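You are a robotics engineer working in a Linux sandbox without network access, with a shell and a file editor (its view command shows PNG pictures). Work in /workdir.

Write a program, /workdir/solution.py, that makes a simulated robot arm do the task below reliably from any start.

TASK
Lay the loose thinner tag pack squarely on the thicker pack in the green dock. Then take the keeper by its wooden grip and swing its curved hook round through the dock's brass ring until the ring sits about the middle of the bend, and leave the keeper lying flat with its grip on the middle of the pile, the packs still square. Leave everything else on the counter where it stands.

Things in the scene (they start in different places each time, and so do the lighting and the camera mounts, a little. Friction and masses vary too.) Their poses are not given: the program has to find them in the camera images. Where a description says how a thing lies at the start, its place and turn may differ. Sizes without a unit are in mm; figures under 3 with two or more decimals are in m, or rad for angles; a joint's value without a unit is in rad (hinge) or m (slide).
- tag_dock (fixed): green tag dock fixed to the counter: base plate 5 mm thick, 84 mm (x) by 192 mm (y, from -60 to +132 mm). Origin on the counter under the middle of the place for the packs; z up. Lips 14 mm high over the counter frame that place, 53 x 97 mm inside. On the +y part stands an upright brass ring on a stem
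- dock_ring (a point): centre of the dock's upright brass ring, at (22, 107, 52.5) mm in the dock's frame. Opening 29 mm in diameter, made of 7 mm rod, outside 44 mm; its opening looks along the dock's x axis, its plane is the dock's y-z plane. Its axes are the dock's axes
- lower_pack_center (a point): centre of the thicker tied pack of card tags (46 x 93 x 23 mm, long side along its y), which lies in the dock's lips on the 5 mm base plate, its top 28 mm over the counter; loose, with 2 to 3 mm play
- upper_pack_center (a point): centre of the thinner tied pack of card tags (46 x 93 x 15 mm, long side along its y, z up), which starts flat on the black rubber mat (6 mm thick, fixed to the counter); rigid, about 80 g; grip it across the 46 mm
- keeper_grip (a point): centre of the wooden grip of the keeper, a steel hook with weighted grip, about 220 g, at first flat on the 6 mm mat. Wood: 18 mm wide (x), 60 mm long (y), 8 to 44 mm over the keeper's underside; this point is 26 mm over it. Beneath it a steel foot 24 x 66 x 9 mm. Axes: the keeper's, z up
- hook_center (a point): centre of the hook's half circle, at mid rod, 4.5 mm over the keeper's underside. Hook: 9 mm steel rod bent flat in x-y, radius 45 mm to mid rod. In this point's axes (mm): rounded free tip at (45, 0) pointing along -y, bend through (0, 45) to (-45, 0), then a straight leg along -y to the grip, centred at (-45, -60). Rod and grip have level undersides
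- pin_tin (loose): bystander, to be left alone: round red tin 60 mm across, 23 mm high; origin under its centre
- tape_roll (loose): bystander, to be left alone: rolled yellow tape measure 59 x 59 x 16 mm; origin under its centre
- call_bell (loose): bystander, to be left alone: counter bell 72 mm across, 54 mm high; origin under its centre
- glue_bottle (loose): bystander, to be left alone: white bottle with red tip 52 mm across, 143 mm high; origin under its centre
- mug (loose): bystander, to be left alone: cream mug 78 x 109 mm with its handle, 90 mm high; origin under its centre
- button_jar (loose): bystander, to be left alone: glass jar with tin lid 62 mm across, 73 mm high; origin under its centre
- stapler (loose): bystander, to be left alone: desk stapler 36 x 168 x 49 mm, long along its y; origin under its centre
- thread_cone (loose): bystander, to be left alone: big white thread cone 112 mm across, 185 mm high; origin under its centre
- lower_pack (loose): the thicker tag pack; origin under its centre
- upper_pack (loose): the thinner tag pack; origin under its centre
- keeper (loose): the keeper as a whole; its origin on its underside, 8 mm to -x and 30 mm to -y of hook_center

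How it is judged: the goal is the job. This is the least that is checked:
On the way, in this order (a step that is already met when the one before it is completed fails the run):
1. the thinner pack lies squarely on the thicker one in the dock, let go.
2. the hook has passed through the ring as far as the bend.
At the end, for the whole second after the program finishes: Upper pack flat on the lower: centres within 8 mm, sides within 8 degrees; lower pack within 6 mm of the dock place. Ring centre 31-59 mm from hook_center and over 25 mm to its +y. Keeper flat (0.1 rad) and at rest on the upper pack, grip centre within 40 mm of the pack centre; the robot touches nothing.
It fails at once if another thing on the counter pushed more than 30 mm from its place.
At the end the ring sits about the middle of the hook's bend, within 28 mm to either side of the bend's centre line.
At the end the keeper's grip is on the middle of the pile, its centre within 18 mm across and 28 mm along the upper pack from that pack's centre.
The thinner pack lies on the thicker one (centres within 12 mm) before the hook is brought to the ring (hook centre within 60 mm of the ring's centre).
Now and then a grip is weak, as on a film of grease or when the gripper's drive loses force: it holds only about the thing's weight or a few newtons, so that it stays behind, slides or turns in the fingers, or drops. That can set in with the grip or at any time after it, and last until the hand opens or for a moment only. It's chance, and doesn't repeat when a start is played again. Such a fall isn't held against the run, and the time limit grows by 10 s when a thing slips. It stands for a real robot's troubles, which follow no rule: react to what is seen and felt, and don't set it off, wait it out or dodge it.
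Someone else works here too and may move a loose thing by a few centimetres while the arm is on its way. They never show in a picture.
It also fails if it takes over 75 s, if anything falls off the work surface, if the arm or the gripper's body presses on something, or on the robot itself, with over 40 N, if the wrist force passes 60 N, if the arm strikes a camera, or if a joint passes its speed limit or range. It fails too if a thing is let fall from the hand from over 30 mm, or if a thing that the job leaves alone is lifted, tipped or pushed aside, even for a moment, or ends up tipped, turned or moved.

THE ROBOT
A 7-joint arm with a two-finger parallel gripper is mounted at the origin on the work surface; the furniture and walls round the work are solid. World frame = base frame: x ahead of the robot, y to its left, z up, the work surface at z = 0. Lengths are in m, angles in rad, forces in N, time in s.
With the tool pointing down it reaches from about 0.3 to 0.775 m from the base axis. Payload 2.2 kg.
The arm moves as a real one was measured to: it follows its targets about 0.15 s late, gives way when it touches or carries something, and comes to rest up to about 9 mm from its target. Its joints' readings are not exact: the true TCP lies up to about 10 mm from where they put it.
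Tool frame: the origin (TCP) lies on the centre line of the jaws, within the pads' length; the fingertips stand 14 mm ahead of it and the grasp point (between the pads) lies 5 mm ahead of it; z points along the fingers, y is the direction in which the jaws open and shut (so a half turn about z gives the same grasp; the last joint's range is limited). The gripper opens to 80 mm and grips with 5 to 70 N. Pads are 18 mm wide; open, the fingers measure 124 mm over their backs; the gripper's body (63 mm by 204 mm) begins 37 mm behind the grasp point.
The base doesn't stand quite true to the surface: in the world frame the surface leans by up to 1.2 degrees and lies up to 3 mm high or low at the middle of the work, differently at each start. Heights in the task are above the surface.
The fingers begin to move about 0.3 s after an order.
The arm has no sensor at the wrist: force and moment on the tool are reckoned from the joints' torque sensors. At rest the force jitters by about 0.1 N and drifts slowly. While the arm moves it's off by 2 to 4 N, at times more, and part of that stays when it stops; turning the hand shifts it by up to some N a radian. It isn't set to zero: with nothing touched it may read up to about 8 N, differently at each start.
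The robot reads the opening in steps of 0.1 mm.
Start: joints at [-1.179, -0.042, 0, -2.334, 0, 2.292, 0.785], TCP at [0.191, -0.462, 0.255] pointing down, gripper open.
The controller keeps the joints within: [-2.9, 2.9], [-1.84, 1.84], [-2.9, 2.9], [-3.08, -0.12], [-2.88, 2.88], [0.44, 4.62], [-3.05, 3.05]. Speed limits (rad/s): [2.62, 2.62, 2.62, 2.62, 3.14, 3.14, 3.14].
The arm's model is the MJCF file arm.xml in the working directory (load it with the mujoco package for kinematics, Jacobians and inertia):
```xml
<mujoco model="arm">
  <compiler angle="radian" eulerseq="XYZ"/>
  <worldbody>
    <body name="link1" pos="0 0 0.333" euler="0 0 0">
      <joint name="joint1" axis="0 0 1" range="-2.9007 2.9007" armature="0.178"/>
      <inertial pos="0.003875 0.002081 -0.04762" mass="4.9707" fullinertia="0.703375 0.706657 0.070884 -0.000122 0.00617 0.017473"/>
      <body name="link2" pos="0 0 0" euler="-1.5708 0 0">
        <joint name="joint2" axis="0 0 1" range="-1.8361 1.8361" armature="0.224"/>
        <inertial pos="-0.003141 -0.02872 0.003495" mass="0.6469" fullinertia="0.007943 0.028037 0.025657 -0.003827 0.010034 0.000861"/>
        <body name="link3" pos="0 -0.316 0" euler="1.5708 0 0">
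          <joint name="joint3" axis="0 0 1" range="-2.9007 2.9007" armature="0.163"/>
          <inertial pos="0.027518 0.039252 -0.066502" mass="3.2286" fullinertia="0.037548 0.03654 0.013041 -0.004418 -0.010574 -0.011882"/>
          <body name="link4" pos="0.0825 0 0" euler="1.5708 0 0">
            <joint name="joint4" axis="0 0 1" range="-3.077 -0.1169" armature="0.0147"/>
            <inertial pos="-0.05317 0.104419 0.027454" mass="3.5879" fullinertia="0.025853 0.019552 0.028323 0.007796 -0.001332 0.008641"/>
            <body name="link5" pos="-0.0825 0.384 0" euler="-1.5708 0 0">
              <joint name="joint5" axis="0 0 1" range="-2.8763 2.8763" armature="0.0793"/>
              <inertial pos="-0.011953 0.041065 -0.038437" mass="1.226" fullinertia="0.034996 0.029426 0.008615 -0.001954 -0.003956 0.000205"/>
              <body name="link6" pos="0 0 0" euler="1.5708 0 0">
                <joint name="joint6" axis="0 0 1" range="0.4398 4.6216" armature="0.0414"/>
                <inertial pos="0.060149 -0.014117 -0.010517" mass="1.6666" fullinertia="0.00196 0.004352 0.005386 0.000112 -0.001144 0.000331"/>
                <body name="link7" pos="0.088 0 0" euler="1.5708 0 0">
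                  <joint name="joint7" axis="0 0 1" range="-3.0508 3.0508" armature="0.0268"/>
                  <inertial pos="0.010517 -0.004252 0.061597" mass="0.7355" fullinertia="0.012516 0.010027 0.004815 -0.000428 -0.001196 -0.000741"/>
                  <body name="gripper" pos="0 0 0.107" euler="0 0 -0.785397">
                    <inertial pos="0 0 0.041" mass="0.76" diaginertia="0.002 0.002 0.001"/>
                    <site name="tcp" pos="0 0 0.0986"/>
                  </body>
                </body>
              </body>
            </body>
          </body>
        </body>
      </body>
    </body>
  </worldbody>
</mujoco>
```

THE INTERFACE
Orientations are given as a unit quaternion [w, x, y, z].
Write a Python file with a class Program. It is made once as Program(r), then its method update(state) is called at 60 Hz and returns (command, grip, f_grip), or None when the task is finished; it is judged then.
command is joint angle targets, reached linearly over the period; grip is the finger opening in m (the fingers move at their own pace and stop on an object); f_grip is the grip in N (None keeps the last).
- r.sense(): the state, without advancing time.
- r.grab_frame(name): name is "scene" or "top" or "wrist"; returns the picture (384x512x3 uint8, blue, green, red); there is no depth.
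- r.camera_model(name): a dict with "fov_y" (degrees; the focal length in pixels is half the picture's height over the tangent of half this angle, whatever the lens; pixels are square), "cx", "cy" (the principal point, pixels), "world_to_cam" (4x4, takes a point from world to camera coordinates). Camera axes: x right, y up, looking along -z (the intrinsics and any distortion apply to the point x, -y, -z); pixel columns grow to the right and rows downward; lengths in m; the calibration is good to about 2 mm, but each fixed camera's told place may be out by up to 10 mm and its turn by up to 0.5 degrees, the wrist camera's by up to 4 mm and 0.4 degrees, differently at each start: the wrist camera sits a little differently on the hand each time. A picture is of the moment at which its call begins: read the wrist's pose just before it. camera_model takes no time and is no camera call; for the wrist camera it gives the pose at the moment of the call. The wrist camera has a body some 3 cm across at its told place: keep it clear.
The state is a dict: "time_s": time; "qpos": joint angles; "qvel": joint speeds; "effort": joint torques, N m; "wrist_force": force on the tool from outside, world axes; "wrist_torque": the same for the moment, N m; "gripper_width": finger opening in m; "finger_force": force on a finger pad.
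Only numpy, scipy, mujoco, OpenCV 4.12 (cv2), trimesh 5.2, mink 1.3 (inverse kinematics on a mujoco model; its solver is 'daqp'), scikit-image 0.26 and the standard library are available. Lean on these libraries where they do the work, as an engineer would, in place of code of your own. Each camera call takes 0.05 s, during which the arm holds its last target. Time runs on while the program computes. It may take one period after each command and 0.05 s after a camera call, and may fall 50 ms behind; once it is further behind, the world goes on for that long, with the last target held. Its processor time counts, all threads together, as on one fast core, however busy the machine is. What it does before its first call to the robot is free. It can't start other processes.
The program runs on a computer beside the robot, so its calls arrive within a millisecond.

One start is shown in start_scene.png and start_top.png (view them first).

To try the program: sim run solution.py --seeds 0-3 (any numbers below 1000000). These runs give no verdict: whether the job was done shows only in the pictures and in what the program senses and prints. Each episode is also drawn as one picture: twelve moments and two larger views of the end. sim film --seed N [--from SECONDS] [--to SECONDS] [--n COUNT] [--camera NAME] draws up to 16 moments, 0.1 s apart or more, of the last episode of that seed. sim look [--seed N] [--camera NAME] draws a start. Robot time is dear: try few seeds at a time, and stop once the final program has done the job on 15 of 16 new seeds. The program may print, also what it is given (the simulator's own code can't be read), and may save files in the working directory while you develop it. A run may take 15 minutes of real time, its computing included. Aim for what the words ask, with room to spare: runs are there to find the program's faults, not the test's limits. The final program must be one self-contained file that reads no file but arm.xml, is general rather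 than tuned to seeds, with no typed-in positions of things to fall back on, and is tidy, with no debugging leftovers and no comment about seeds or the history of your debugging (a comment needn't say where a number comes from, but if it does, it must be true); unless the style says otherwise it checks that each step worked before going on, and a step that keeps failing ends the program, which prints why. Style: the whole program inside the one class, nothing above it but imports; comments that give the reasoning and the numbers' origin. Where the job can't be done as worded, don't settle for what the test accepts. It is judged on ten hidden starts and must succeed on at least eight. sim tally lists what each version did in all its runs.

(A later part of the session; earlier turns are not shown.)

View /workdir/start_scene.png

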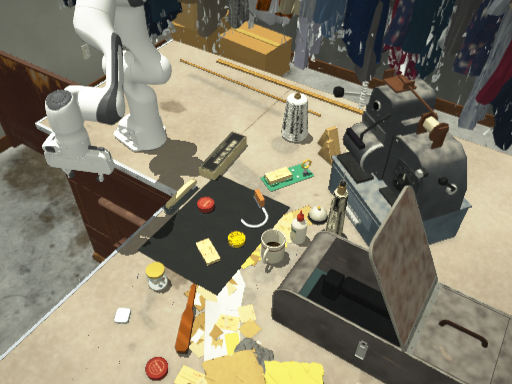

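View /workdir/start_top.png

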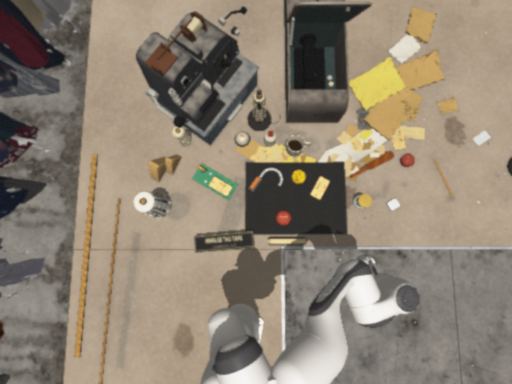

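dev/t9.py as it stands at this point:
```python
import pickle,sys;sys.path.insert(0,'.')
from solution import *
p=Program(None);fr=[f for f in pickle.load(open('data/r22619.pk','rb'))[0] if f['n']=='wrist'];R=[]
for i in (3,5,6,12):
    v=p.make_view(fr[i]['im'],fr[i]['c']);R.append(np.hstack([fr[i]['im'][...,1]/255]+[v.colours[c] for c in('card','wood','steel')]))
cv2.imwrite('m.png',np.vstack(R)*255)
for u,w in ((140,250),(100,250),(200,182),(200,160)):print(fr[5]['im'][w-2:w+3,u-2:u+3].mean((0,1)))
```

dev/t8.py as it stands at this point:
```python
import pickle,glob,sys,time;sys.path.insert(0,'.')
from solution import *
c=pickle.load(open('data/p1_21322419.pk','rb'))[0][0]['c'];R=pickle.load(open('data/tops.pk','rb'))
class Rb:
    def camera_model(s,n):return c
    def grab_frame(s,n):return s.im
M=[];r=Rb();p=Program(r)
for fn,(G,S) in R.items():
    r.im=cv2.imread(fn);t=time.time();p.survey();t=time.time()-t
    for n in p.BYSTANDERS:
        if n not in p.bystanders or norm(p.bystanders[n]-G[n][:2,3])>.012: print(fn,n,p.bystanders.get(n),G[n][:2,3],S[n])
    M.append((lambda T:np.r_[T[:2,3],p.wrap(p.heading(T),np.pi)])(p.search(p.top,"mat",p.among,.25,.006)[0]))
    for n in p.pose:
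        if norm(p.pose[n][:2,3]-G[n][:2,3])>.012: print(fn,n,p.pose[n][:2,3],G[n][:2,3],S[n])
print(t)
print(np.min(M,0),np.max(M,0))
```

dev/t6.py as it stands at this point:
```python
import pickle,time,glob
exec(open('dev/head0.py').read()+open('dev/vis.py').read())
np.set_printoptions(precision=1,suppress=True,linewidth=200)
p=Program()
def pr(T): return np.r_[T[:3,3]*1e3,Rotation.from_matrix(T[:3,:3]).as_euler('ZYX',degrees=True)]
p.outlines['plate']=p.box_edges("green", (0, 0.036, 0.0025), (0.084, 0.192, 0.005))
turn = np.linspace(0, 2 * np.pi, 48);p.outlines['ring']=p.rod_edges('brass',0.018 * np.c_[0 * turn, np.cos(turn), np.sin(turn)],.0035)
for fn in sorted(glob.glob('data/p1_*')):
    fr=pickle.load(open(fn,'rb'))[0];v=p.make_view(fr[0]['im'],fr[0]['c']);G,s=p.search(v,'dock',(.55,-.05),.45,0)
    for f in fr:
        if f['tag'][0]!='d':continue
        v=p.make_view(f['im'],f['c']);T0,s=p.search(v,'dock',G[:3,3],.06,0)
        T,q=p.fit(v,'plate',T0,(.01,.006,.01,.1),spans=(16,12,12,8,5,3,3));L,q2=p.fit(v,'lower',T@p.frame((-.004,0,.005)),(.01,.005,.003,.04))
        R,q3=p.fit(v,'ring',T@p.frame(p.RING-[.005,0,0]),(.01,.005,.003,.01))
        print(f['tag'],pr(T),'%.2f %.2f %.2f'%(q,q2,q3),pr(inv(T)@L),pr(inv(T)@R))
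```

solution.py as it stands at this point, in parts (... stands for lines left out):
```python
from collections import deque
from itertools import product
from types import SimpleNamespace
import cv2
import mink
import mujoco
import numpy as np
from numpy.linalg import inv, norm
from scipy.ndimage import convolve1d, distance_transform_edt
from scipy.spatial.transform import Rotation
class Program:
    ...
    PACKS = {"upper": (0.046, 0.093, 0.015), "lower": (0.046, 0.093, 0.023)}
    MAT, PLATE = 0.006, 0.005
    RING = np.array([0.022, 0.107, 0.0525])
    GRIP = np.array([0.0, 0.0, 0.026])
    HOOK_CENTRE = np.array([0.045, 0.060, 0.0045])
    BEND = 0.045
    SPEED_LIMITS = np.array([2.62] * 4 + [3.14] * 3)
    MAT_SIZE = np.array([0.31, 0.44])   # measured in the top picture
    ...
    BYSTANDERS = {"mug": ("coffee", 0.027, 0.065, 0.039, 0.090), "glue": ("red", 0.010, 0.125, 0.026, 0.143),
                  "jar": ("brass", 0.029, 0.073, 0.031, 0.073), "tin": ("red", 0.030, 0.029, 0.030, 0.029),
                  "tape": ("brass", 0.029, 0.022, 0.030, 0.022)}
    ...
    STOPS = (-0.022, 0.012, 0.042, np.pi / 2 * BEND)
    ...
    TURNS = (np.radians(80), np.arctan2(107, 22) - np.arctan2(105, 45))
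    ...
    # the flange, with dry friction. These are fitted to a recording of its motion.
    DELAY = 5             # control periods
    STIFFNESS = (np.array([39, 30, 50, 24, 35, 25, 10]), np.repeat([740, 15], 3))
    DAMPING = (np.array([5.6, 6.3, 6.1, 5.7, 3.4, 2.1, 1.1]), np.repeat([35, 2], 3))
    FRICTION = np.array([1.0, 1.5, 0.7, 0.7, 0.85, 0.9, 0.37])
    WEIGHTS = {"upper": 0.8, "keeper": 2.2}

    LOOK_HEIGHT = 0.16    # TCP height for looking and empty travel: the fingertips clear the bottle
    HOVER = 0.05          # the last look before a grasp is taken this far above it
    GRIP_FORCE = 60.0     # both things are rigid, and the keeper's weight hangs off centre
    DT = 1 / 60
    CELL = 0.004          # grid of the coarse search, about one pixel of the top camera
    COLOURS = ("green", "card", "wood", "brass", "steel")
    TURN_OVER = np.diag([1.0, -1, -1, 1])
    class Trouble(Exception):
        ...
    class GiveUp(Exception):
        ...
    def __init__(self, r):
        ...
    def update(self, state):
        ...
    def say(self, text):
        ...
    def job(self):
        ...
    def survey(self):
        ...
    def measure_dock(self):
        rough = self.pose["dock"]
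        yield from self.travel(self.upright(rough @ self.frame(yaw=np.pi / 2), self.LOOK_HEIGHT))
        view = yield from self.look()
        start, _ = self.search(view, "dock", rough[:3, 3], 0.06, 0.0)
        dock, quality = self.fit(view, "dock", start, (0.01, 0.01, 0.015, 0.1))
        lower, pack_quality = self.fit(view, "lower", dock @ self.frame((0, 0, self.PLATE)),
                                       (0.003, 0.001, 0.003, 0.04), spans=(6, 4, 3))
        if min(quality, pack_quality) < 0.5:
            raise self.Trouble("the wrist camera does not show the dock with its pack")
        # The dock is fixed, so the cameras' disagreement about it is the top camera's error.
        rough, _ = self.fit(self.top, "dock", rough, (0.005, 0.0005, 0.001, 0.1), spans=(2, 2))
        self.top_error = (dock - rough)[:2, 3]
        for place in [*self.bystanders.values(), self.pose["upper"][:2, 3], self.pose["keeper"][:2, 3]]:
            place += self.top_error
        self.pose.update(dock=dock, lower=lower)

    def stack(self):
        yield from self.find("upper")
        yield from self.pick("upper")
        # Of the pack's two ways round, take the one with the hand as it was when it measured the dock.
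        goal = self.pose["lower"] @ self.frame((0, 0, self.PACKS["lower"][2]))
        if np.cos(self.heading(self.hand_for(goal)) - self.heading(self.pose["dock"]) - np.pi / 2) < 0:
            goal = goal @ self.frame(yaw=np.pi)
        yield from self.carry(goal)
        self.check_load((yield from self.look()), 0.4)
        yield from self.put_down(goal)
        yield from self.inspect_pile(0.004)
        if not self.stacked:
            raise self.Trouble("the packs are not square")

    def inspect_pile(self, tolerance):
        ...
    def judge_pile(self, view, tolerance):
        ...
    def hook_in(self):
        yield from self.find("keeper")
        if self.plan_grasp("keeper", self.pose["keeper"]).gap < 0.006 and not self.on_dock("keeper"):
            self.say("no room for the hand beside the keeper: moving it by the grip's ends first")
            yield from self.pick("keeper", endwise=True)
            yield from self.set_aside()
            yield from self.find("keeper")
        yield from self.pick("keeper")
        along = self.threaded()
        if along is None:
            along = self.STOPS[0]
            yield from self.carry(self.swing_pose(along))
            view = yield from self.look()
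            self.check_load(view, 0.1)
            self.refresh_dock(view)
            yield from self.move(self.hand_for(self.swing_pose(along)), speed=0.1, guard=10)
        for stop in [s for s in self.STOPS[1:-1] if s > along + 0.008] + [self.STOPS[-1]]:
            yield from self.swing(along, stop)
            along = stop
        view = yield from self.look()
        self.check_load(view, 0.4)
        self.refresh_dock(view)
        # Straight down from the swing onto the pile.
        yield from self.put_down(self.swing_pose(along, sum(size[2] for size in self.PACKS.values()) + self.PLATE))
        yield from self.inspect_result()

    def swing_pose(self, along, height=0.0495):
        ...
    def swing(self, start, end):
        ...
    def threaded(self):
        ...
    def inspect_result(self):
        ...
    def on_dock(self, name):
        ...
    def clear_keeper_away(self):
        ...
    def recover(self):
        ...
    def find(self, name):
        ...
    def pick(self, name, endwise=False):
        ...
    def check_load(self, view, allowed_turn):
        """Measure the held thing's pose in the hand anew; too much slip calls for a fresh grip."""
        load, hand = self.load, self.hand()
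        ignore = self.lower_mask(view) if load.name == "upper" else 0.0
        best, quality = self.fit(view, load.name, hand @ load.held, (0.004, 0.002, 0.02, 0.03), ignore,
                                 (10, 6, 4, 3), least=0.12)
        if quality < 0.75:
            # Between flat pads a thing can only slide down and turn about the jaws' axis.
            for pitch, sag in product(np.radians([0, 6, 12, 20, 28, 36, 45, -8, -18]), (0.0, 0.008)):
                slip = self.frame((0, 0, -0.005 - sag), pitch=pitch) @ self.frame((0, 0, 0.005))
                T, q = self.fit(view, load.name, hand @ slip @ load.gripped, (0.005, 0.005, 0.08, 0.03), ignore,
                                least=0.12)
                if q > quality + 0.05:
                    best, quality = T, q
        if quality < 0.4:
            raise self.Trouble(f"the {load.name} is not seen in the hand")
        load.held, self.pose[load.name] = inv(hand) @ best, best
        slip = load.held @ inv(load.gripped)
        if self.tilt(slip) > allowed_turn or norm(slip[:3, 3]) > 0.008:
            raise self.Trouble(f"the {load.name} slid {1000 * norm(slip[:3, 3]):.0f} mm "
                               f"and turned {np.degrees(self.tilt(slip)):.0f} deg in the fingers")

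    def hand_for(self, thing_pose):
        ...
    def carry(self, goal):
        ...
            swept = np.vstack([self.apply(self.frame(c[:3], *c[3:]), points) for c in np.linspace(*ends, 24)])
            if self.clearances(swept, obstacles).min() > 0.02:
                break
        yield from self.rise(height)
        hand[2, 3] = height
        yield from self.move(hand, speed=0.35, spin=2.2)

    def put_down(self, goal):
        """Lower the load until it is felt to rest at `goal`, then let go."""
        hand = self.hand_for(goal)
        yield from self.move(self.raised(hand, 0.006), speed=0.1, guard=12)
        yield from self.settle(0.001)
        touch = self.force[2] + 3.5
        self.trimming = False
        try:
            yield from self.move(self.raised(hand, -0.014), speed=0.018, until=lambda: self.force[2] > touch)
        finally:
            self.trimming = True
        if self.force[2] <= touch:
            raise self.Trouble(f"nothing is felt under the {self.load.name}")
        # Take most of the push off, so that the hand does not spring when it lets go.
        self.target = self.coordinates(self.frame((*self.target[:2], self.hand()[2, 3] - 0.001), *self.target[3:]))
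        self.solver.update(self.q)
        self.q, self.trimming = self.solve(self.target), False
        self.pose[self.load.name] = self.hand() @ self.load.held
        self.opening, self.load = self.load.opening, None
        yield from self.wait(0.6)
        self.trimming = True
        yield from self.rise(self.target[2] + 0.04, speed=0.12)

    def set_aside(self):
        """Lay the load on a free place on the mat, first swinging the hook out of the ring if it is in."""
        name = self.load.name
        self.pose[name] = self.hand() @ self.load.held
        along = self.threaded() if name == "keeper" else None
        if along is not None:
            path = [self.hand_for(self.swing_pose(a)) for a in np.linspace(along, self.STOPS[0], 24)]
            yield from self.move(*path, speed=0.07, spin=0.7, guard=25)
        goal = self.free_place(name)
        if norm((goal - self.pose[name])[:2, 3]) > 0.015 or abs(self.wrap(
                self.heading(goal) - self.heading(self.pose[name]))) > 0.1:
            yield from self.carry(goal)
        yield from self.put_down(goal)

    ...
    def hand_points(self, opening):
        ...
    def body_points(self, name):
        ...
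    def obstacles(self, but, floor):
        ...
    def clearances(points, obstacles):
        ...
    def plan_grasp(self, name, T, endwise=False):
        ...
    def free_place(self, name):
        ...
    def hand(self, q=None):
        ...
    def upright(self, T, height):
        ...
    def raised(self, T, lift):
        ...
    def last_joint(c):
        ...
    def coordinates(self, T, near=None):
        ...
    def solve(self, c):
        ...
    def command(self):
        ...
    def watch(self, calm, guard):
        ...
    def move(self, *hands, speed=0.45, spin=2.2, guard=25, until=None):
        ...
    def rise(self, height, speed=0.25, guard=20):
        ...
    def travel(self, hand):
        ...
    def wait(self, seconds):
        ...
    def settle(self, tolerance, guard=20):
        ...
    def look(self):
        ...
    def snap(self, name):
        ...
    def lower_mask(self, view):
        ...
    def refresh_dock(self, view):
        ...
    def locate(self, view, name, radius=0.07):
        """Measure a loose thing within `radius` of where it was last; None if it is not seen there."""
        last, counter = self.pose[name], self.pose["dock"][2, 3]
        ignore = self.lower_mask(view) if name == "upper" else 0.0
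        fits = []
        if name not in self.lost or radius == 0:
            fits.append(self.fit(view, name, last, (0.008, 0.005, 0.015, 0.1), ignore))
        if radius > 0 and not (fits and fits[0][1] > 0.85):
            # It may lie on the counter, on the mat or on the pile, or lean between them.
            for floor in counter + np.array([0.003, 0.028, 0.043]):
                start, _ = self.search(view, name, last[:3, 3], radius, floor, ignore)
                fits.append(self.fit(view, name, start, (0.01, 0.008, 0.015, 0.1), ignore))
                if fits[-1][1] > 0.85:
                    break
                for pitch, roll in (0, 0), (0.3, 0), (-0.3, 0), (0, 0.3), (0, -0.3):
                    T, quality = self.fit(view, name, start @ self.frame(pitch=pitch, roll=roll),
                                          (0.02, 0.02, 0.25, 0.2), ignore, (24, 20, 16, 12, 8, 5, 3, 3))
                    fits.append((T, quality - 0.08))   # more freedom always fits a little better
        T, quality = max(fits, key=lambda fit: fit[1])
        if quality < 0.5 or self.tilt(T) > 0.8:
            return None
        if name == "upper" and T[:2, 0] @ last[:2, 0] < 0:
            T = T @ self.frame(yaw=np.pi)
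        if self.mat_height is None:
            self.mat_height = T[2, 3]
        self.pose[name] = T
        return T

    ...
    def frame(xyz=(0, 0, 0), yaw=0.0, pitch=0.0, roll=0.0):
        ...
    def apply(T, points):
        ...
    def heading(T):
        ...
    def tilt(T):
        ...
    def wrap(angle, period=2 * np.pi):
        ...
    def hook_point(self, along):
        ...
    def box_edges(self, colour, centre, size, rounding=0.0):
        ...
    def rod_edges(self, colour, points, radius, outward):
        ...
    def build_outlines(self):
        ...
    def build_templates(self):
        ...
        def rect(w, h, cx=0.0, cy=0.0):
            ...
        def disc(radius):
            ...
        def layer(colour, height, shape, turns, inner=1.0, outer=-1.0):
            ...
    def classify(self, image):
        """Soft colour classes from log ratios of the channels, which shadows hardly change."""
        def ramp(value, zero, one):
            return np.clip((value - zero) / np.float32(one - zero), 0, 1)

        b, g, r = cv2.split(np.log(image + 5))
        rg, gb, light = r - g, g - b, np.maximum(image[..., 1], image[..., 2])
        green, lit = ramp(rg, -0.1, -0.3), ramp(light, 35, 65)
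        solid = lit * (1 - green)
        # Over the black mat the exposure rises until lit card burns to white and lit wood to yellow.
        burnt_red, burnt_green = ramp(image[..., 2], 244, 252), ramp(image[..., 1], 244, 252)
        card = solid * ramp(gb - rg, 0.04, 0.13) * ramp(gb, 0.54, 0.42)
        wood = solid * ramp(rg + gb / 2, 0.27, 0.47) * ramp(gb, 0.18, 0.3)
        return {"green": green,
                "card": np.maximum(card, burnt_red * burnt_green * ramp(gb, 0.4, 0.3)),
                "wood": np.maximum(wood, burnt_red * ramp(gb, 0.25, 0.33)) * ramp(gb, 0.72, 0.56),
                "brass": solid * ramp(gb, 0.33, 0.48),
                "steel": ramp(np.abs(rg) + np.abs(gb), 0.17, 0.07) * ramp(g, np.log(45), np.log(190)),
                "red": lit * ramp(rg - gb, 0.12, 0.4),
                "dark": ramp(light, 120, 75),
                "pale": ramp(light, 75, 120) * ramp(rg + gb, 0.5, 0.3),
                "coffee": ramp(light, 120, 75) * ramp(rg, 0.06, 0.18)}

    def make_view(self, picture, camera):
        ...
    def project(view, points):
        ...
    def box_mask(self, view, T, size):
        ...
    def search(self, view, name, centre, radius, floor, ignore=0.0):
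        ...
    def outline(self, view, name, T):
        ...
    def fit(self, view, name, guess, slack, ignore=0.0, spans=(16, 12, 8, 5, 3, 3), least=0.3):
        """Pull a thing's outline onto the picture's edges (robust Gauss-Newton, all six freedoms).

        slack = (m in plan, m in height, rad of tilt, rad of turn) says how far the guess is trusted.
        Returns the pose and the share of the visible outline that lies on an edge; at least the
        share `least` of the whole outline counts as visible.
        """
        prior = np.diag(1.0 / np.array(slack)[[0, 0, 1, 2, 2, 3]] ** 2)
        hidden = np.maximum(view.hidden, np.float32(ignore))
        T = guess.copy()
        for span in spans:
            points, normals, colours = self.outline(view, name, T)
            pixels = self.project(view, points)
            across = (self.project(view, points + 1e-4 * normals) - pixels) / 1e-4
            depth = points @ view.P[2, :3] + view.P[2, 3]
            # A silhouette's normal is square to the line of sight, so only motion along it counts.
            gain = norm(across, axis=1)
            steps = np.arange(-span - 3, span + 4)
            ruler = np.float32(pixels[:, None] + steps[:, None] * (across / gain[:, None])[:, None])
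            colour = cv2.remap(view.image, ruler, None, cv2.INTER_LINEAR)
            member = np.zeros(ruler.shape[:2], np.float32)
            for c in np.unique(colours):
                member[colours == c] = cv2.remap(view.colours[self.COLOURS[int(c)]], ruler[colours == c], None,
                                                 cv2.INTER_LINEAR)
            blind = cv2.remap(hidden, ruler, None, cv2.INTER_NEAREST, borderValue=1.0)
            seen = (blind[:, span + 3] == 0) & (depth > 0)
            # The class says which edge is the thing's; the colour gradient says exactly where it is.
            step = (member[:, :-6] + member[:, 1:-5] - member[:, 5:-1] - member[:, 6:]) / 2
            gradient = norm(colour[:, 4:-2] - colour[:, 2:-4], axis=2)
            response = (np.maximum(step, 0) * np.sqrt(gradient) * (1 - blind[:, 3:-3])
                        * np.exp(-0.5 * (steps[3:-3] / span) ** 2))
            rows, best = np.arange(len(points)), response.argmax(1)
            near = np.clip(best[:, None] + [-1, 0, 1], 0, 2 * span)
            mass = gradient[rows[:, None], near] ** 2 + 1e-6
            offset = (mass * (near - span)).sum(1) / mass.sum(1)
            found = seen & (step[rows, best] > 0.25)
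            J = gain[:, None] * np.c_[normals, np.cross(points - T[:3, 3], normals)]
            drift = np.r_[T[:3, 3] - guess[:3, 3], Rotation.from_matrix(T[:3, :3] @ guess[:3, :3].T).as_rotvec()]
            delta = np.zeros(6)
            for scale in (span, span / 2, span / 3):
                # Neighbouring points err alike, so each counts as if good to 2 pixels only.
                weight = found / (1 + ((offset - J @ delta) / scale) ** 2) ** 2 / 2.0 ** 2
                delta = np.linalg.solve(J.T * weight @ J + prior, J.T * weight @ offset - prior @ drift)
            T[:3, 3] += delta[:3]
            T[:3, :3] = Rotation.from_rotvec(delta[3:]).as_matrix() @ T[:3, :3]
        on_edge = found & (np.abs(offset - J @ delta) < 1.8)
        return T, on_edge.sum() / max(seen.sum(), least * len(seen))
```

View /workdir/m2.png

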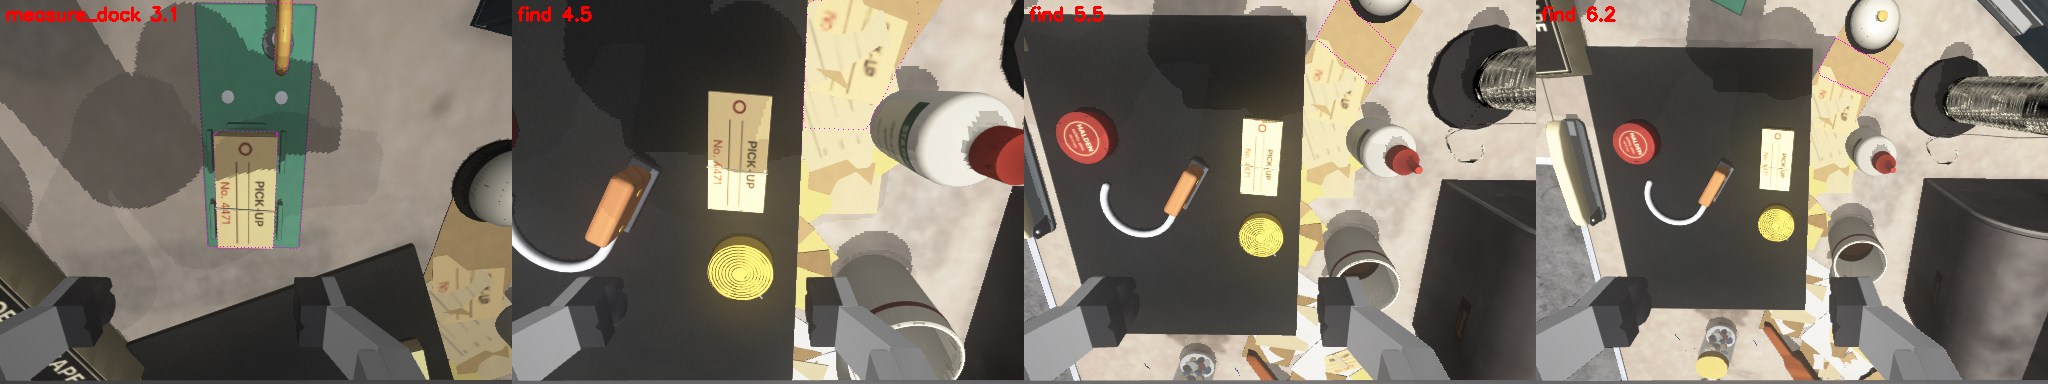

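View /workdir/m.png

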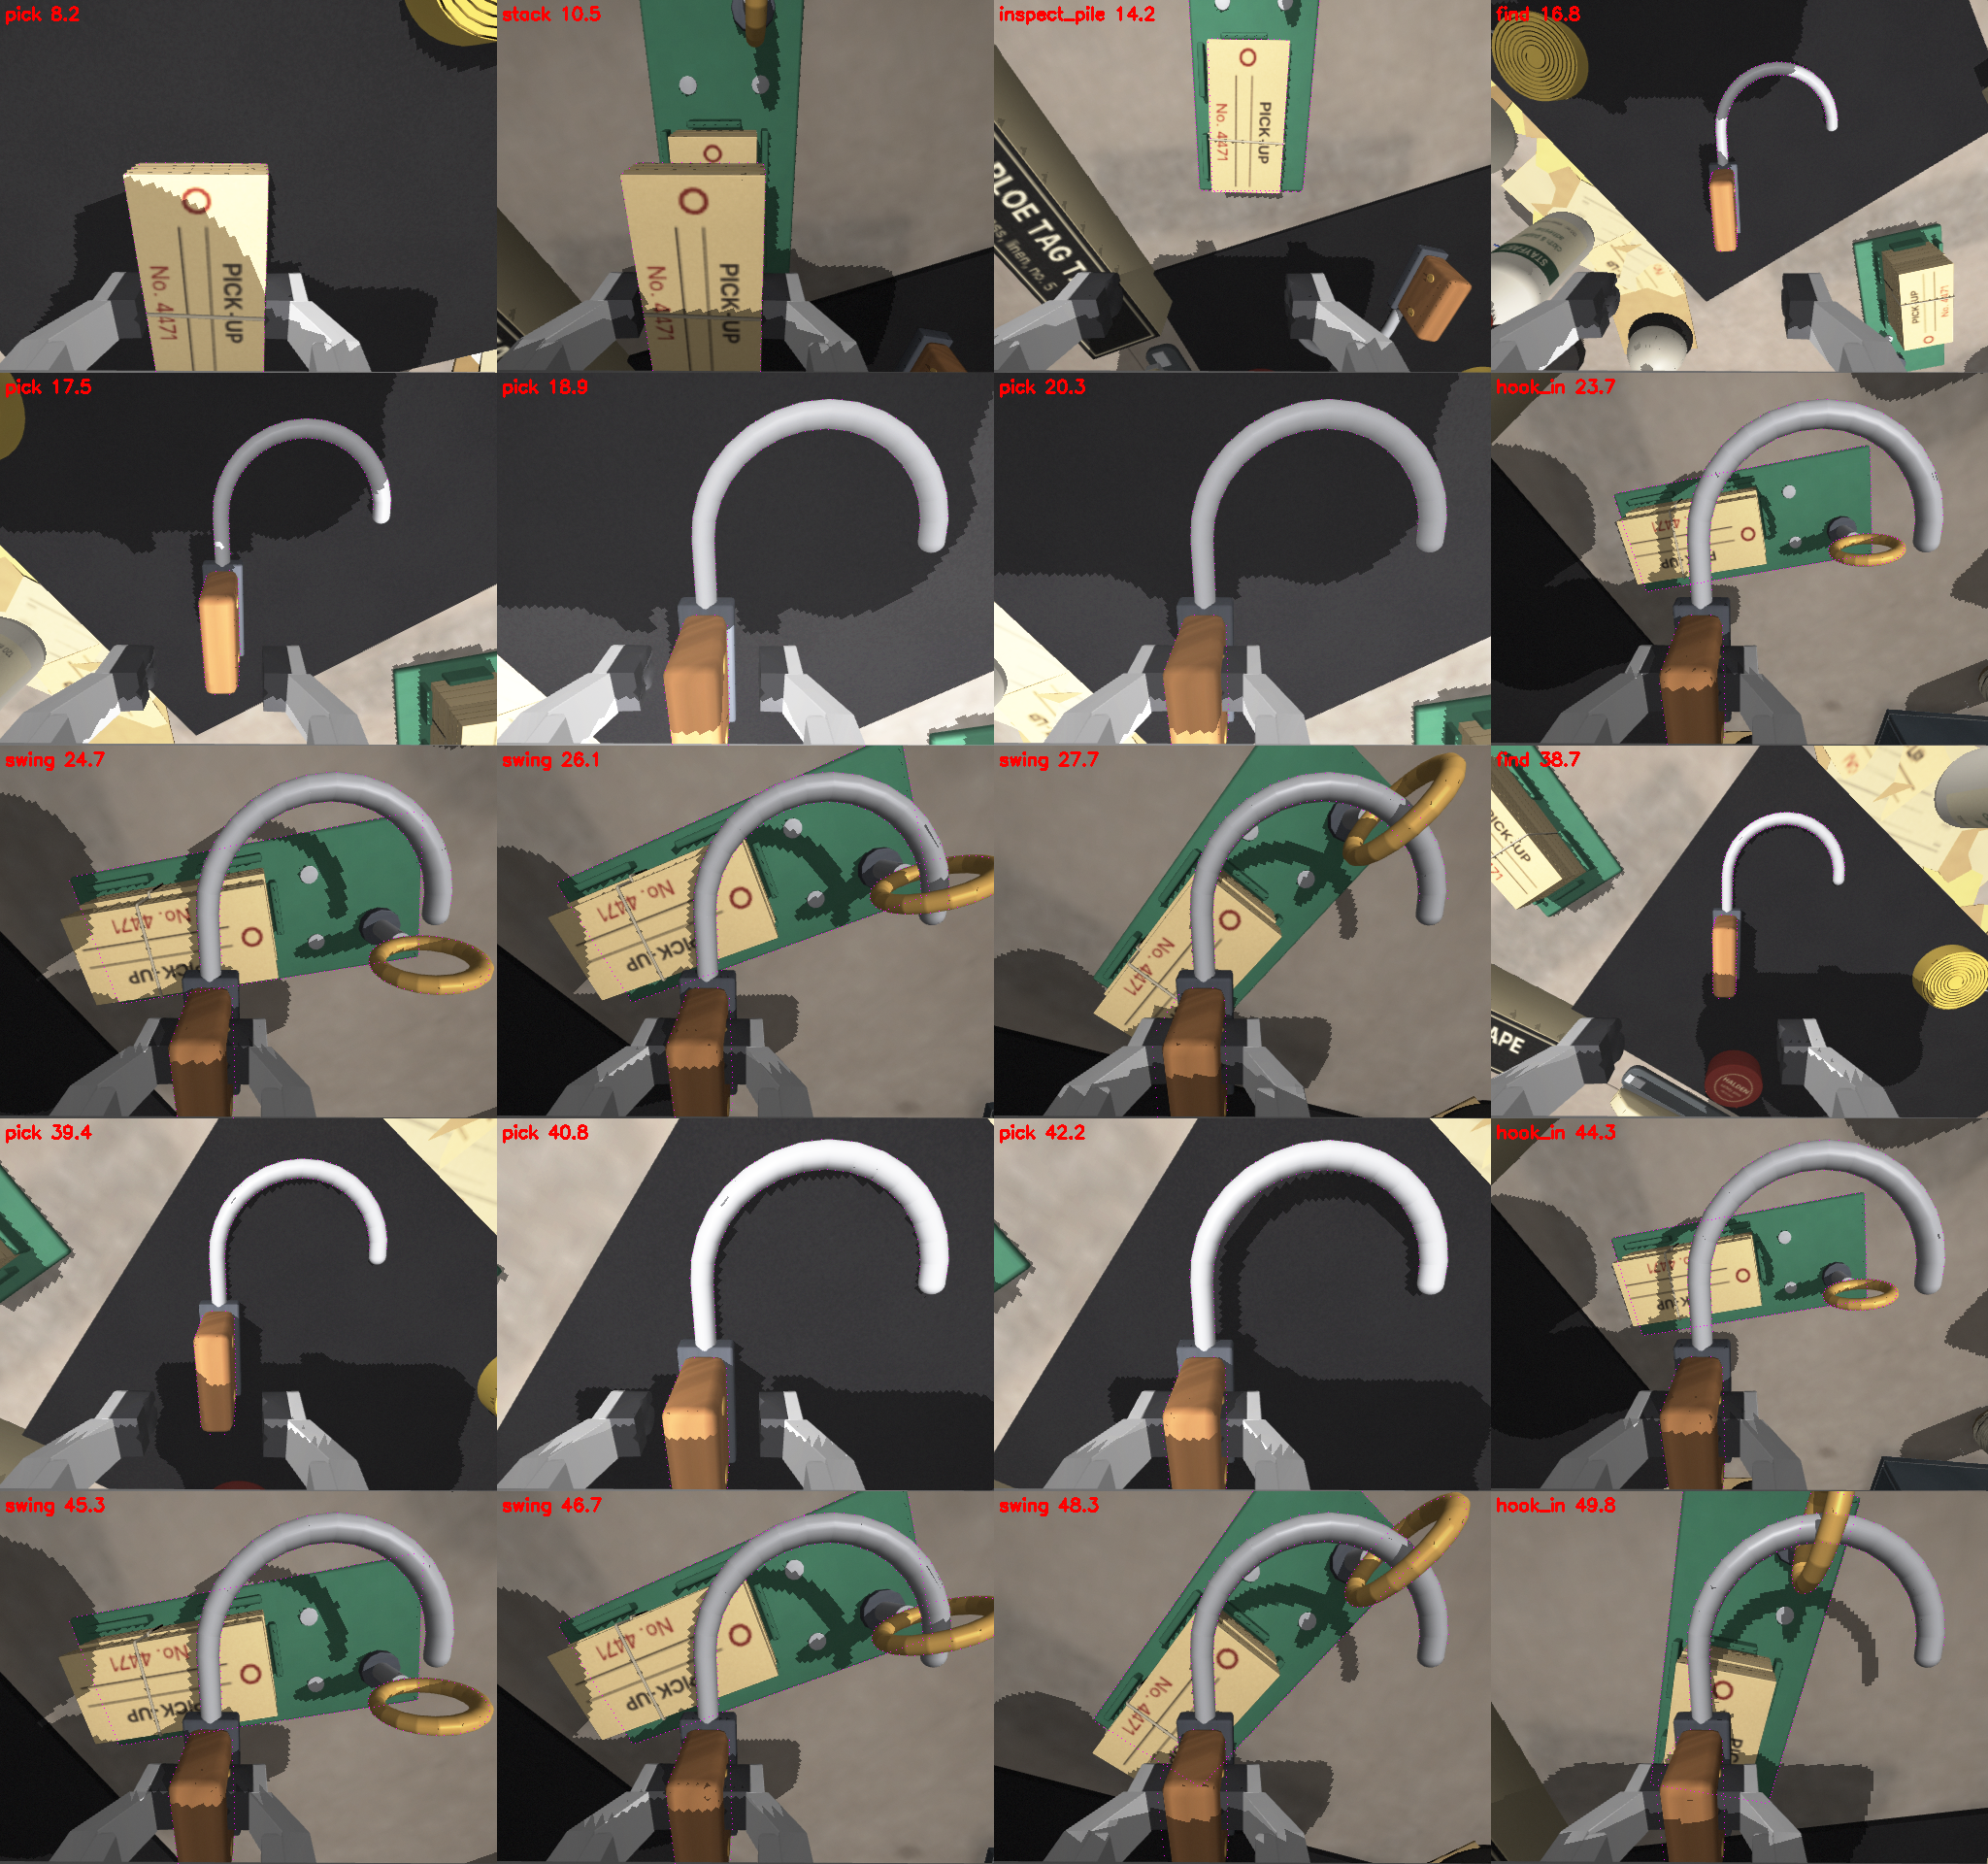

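```bash
cd /workdir; cat > dev/t9.py <<'E'
import pickle,sys;sys.path.insert(0,'.')
from solution import *
np.set_printoptions(precision=2,suppress=True,linewidth=200)
p=Program(None);R=[]
for fn,i in (('r23079',1),('r23079',2),('r23117',14),('r23117',23)):
    f=[f for f in pickle.load(open(f'data/{fn}.pk','rb'))[0] if f['n']=='wrist'][i]
    v=p.make_view(f['im'],f['c']);R.append(np.hstack([f['im']]+[np.dstack([v.colours[c]*255]*3) for c in('card','wood','steel')]))
    if i==1:
        for u,w in ((215,195),(205,120),(190,190),(180,190),(225,220)):print(f['im'][w-1:w+2,u-1:u+2].mean((0,1)))
        for x in f['fits'][:3]:print(x[1][:3,3],x[2][:3,3],x[3])
    if i==14: print(f['im'][140,200:245:2].T)
cv2.imwrite('m.png',np.uint8(np.vstack(R)))
E
python dev/t9.py
```

View /workdir/m.png

```text
[179.44 224.67 237.33]
[133.22 182.33 206.22]
[60.56 76.33 82.89]
[58.   70.   75.67]
[65.78 87.33 96.44]
[ 0.64 -0.17  0.01] [ 0.63 -0.18  0.01] 0.45555555555555555
[ 0.7  -0.12  0.01] [ 0.7  -0.13  0.02] 0.5064935064935064
[ 0.7  -0.12  0.01] [ 0.7  -0.12  0.06] 0.6329113924050633
[[138 138 107 122 143 155 163 170 170 168 163 153 142 127 103  72  47  74 122 148  90  83  78]
 [191 192 141 119 141 152 159 166 166 164 160 150 140 124 100  93  65 103 169 204 121 110 108]
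 [217 217 158 119 139 152 160 165 167 163 159 150 140 125 100 104  73 119 191 225 138 124 123]]
```

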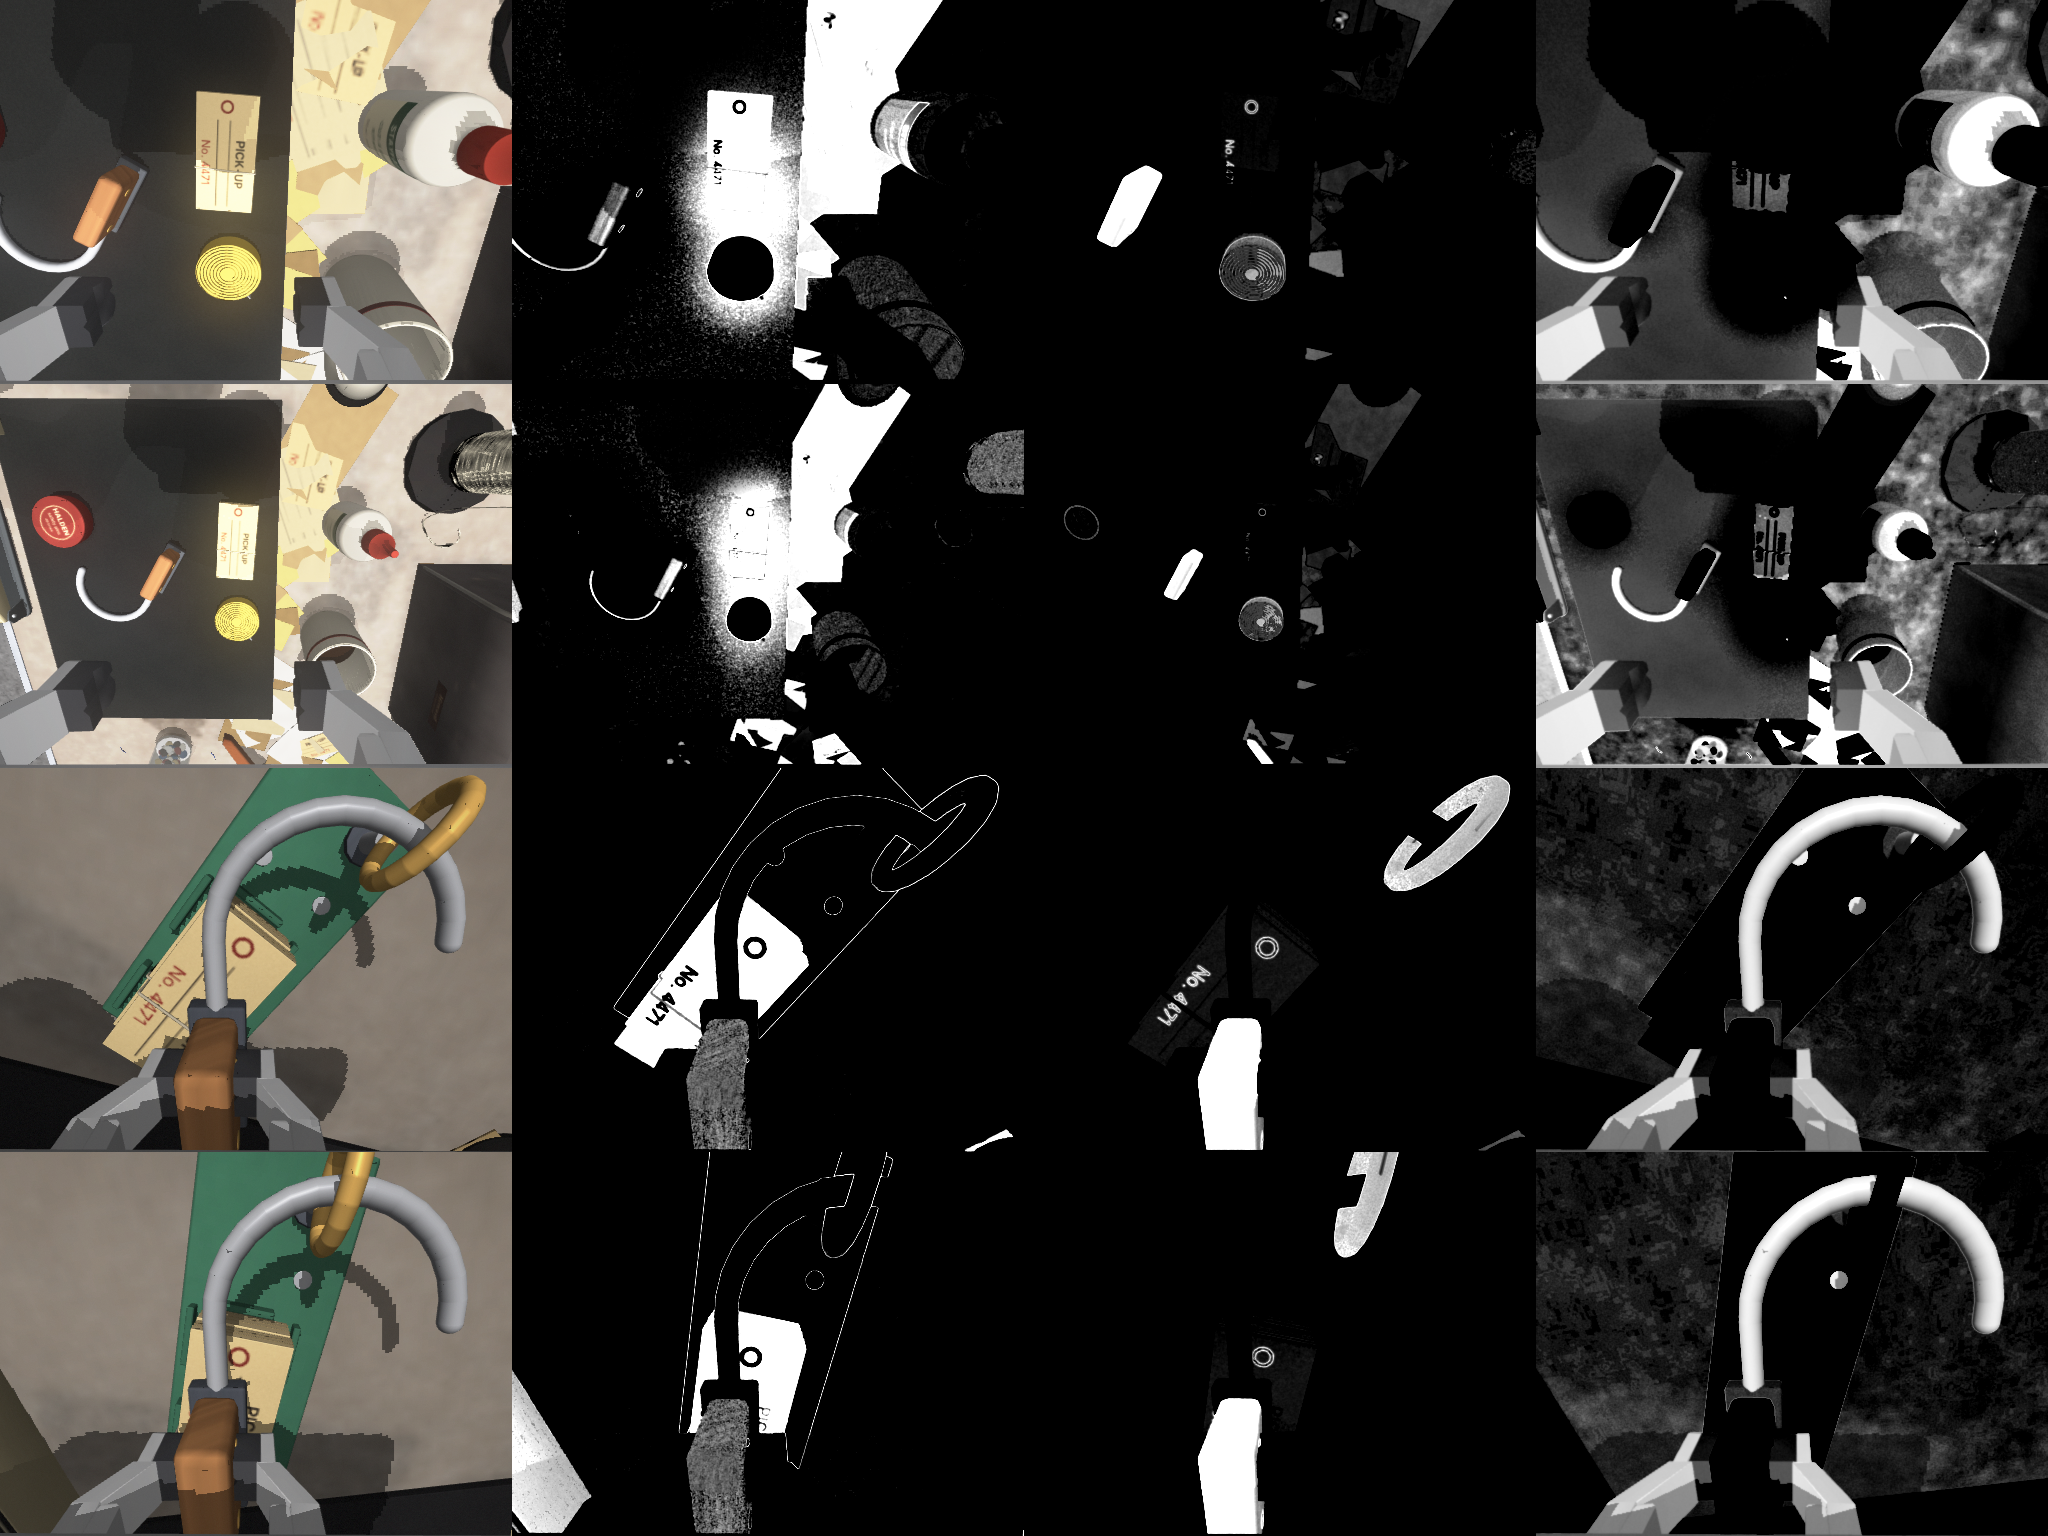

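```bash
cd /workdir; python - <<'E'
exec(open('dev/ed.py').read())
s=open('dev/vis.py').read()
s=rep(s,'''        card = solid * ramp(gb - rg, 0.04, 0.13) * ramp(gb, 0.54, 0.42)
''','''        # Glare tints the mat round a bright pack, so card is also weighted by its brightness.
        card = solid * ramp(gb - rg, 0.04, 0.13) * ramp(gb, 0.54, 0.42) * ramp(g, np.log(40), np.log(220))
''')
s=rep(s,'''            gradient = norm(colour[:, 4:-2] - colour[:, 2:-4], axis=2)
''','''            gradient = (norm(colour[:, 4:-2] - colour[:, 2:-4], axis=2)
                        + 80 * np.maximum(member[:, 2:-4] - member[:, 4:-2], 0))
''')
s=rep(s,"# The class says which edge is the thing's; the colour gradient says exactly where it is.","# The class says which edge is the thing's; colour and class gradients say exactly where it is.")
s=rep(s,'step[rows, best] > 0.25','step[rows, best] > 0.2')
open('dev/vis.py','w').write(s)
s=open('dev/head.py').read()
s=rep(s,'LOOK_HEIGHT = 0.16 ','LOOK_HEIGHT = 0.175')
s=rep(s,'        if quality < 0.75:\n','        if quality < 0.6:\n');s=rep(s,'q > quality + 0.05','q > quality + 0.08')
s=rep(s,', 45, -8, -18]',', 45, -8]')
s=rep(s,'''        self.check_load((yield from self.look()), 0.4)
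        yield from self.put_down(goal)
''','''        view = yield from self.look()
        self.check_load(view, 0.4)
        on_lower = inv(self.pose["lower"]) @ goal
        self.refresh_dock(view)
        yield from self.put_down(self.pose["lower"] @ on_lower)
''')
s=cut(s,'    def put_down','        # Take most of the push off','''    def put_down(self, goal, doubt=0.006):
        """Lower the load until it is felt to rest at `goal`, whose height is good to `doubt`, and let go."""
        hand = self.hand_for(goal)
        try:
            yield from self.move(self.raised(hand, doubt), speed=0.08, guard=8)
            yield from self.settle(0.001, guard=8)
            touch, self.trimming = self.force[2] + 3.5, False
            yield from self.move(self.raised(hand, -0.008 - doubt), speed=0.018, until=lambda: self.force[2] > touch)
            felt = self.force[2] > touch
        except self.Trouble:
            # A load that has slipped meets its support early; from so low it may still be let go.
            felt = self.load and self.hand()[2, 3] < hand[2, 3] + 0.022
            if not felt:
                raise
        finally:
            self.trimming = True
        if not felt:
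            raise self.Trouble(f"nothing is felt under the {self.load.name}")
''')
s=rep(s,'''            yield from self.carry(goal)
        yield from self.put_down(goal)
''','''            yield from self.carry(goal)
        yield from self.put_down(goal, doubt=0.012)
''')
s=cut(s,'            # It may lie on the counter','        if name == "upper" and T[:2, 0]','''            # It may lie on the mat, on the counter or on the pile, or lean between them.
            places = [(name, counter + height) for height in (0.003, 0.028, 0.043)]
            if name == "upper":
                places.insert(0, ("upper on mat", counter + self.MAT))
            for template, floor in places:
                start, _ = self.search(view, template, last[:3, 3], radius, floor, ignore)
                fits.append(self.fit(view, name, start, (0.01, 0.008, 0.015, 0.1), ignore))
                if fits[-1][1] > 0.85:
                    break
                for pitch, roll in (0, 0), (0.3, 0), (-0.3, 0), (0, 0.3), (0, -0.3):
                    T, quality = self.fit(view, name, start @ self.frame(pitch=pitch, roll=roll),
                                          (0.02, 0.02, 0.25, 0.2), ignore, (24, 20, 16, 12, 8, 5, 3, 3))
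                    if self.tilt(T) < 0.8 and -0.012 < T[2, 3] - counter < 0.07:
                        fits.append((T, quality - 0.12))   # more freedom always fits a little better
        T, quality = max(fits, key=lambda fit: fit[1])
        if quality < 0.55:
            return None
''')
open('dev/head.py','w').write(s)
E
cat dev/head.py dev/vis.py > solution.py
cat > dev/reg.py <<'E'
import pickle,sys,glob;sys.path.insert(0,'.')
from solution import *
np.set_printoptions(precision=1,suppress=True,linewidth=200)
p=Program(None)
def pr(T): return np.r_[T[:3,3]*1e3,Rotation.from_matrix(T[:3,:3]).as_euler('ZYX',degrees=True)]
for fn in sys.argv[1:]:
  print(fn);o=[]
  for f in pickle.load(open(fn,'rb'))[0]:
    if f['n']!='wrist':continue
    v=p.make_view(f['im'],f['c']);H=f['H']
    for side in (-1,1): v.hidden+=p.box_mask(v,H@p.frame((0,side*(f['w']/2+.012),-.018)),(.028,.032,.05))
    v.hidden+=p.box_mask(v,H@p.frame((0,0,.032)),(.071,.2,.01));v.hidden=np.minimum(v.hidden,1)
    for n in dict.fromkeys(x[0] for x in f['fits']):
        _,g,T0,q0,_=[x for x in f['fits'] if x[0]==n][0]
        if n=='lower':p.pose['lower']=T0
        T,q=p.fit(v,n,g,(.006,.004,.015,.05),p.lower_mask(v) if n=='upper' else 0.,least=.12)
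        o.append('%s/%s %.2f>%.2f(%.1f)'%(f['tag'][:5],n[0],q0,q,norm((T-T0)[:3,3])*1e3))
  print('  '.join(o))
E
python dev/reg.py data/r23079.pk data/r23117.pk data/r23116.pk data/r23097.pk data/r23040.pk; python dev/t8.py
```

```text
data/r23079.pk
measu/d 0.91>0.91(1.3)  measu/l 0.98>1.00(0.7)  find /u 0.46>1.00(0.5)  find /u 0.24>0.24(1.1)  find /u 0.22>0.21(2.2)
data/r23117.pk
measu/d 0.91>0.91(1.0)  measu/l 1.00>1.00(1.4)  find /u 1.00>1.00(0.4)  pick /u 0.99>0.99(0.1)  pick /u 1.00>1.00(0.0)  pick /u 1.00>1.00(0.0)  stack/u 1.00>1.00(0.2)  inspe/d 0.84>0.84(1.0)  inspe/u 1.00>1.00(0.3)  find /k 1.00>1.00(0.3)  pick /k 0.99>1.00(0.1)  pick /k 1.00>1.00(0.2)  pick /k 1.00>1.00(0.1)  hook_/k 0.82>0.87(0.3)  hook_/d 0.81>0.80(0.6)  swing/k 0.82>0.85(0.2)  swing/d 0.68>0.66(0.4)  swing/k 0.77>0.82(0.3)  swing/d 0.66>0.66(0.4)  swing/k 0.71>0.73(0.3)  find /k 1.00>0.99(1.1)  pick /k 1.00>1.00(0.2)  pick /k 1.00>1.00(0.2)  pick /k 1.00>1.00(0.2)  hook_/k 0.81>0.84(0.3)  hook_/d 0.79>0.79(0.5)  swing/k 0.80>0.85(0.3)  swing/d 0.71>0.70(0.3)  swing/k 0.77>0.82(0.3)  swing/d 0.66>0.66(0.4)  swing/k 0.72>0.74(0.3)  swing/d 0.82>0.81(0.5)  hook_/k 0.66>0.69(0.3)  hook_/d 0.90>0.90(0.6)  inspe/d 0.89>0.89(0.9)  inspe/u 0.74>0.63(1.0)  inspe/k 0.82>0.84(0.4)
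data/r23116.pk
measu/d 1.00>1.00(1.8)  measu/l 0.93>1.00(2.1)  find /u 1.00>1.00(0.3)  pick /u 0.99>0.99(0.2)  pick /u 1.00>1.00(0.1)  pick /u 1.00>1.00(0.1)  stack/u 0.96>1.00(0.2)  inspe/d 0.84>0.84(1.9)  inspe/u 1.00>1.00(0.2)  find /k 1.00>1.00(0.4)  pick /k 1.00>1.00(0.1)  pick /k 0.90>0.98(0.3)  pick /k 0.97>1.00(0.7)  find /k 1.00>1.00(0.2)  pick /k 1.00>1.00(0.3)  pick /k 1.00>1.00(0.2)  pick /k 1.00>1.00(0.1)  hook_/k 0.84>0.85(0.1)  hook_/d 0.81>0.80(0.7)  swing/k 0.97>0.97(0.3)  swing/d 0.70>0.68(0.2)  swing/k 0.94>0.96(0.2)  swing/d 0.66>0.67(0.4)  swing/k 0.78>0.88(0.4)  swing/d 0.81>0.80(0.4)  hook_/k 0.87>0.94(0.3)  hook_/d 0.88>0.88(0.9)  inspe/d 0.88>0.88(1.8)  inspe/u 0.83>0.85(0.2)  inspe/k 0.89>0.93(0.3)
data/r23097.pk
measu/d 0.91>0.92(0.6)  measu/l 1.00>1.00(0.7)  find /u 0.53>0.51(3.5)  pick /u 0.99>0.99(0.2)  pick /u 0.93>0.95(0.1)  pick /u 1.00>1.00(0.0)  stack/u 1.00>1.00(0.1)  inspe/d 0.85>0.85(0.8)  inspe/u 1.00>1.00(0.3)  find /k 1.00>1.00(0.2)  pick /k 1.00>0.99(0.2)  pick /k 1.00>0.99(0.2)  pick /k 1.00>1.00(0.2)  hook_/k 0.84>0.85(0.2)  hook_/d 0.79>0.79(0.3)  swing/k 0.98>0.99(0.2)  swing/d 0.73>0.73(0.2)  swing/k 0.95>0.95(0.3)  swing/d 0.65>0.66(0.2)  swing/k 0.91>0.91(0.2)  swing/d 0.81>0.81(0.3)  hook_/k 0.92>0.95(0.3)  hook_/d 0.86>0.86(0.5)  inspe/d 0.88>0.88(0.8)  inspe/u 0.84>0.76(0.4)  inspe/k 0.93>0.96(0.6)
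data/r23040.pk
measu/d 0.90>0.91(1.3)  measu/l 1.00>1.00(0.4)  find /u 1.00>1.00(0.3)  pick /u 0.99>1.00(0.1)  pick /u 0.98>0.98(0.1)  pick /u 0.97>0.97(0.1)  stack/u 1.00>1.00(0.1)  inspe/d 0.85>0.84(1.9)  inspe/u 0.95>0.98(2.1)  find /k 1.00>1.00(0.3)  pick /k 1.00>1.00(0.2)  pick /k 1.00>1.00(0.2)  pick /k 1.00>1.00(0.2)  hook_/k 0.95>0.94(0.2)  hook_/d 0.80>0.81(0.5)  swing/k 0.96>0.99(0.2)  swing/d 0.69>0.71(0.4)  swing/k 0.95>0.95(0.2)  swing/d 0.69>0.68(0.4)  swing/k 0.87>0.88(0.1)  swing/d 0.82>0.82(0.5)  hook_/k 0.92>0.93(0.1)  hook_/d 0.91>0.90(0.7)  inspe/d 0.88>0.88(1.4)  inspe/u 0.79>0.86(0.7)  inspe/k 0.96>0.97(0.3)
1.0326406955718994
[ 0.462 -0.254  0.   ] [ 0.512 -0.21   0.   ]
```

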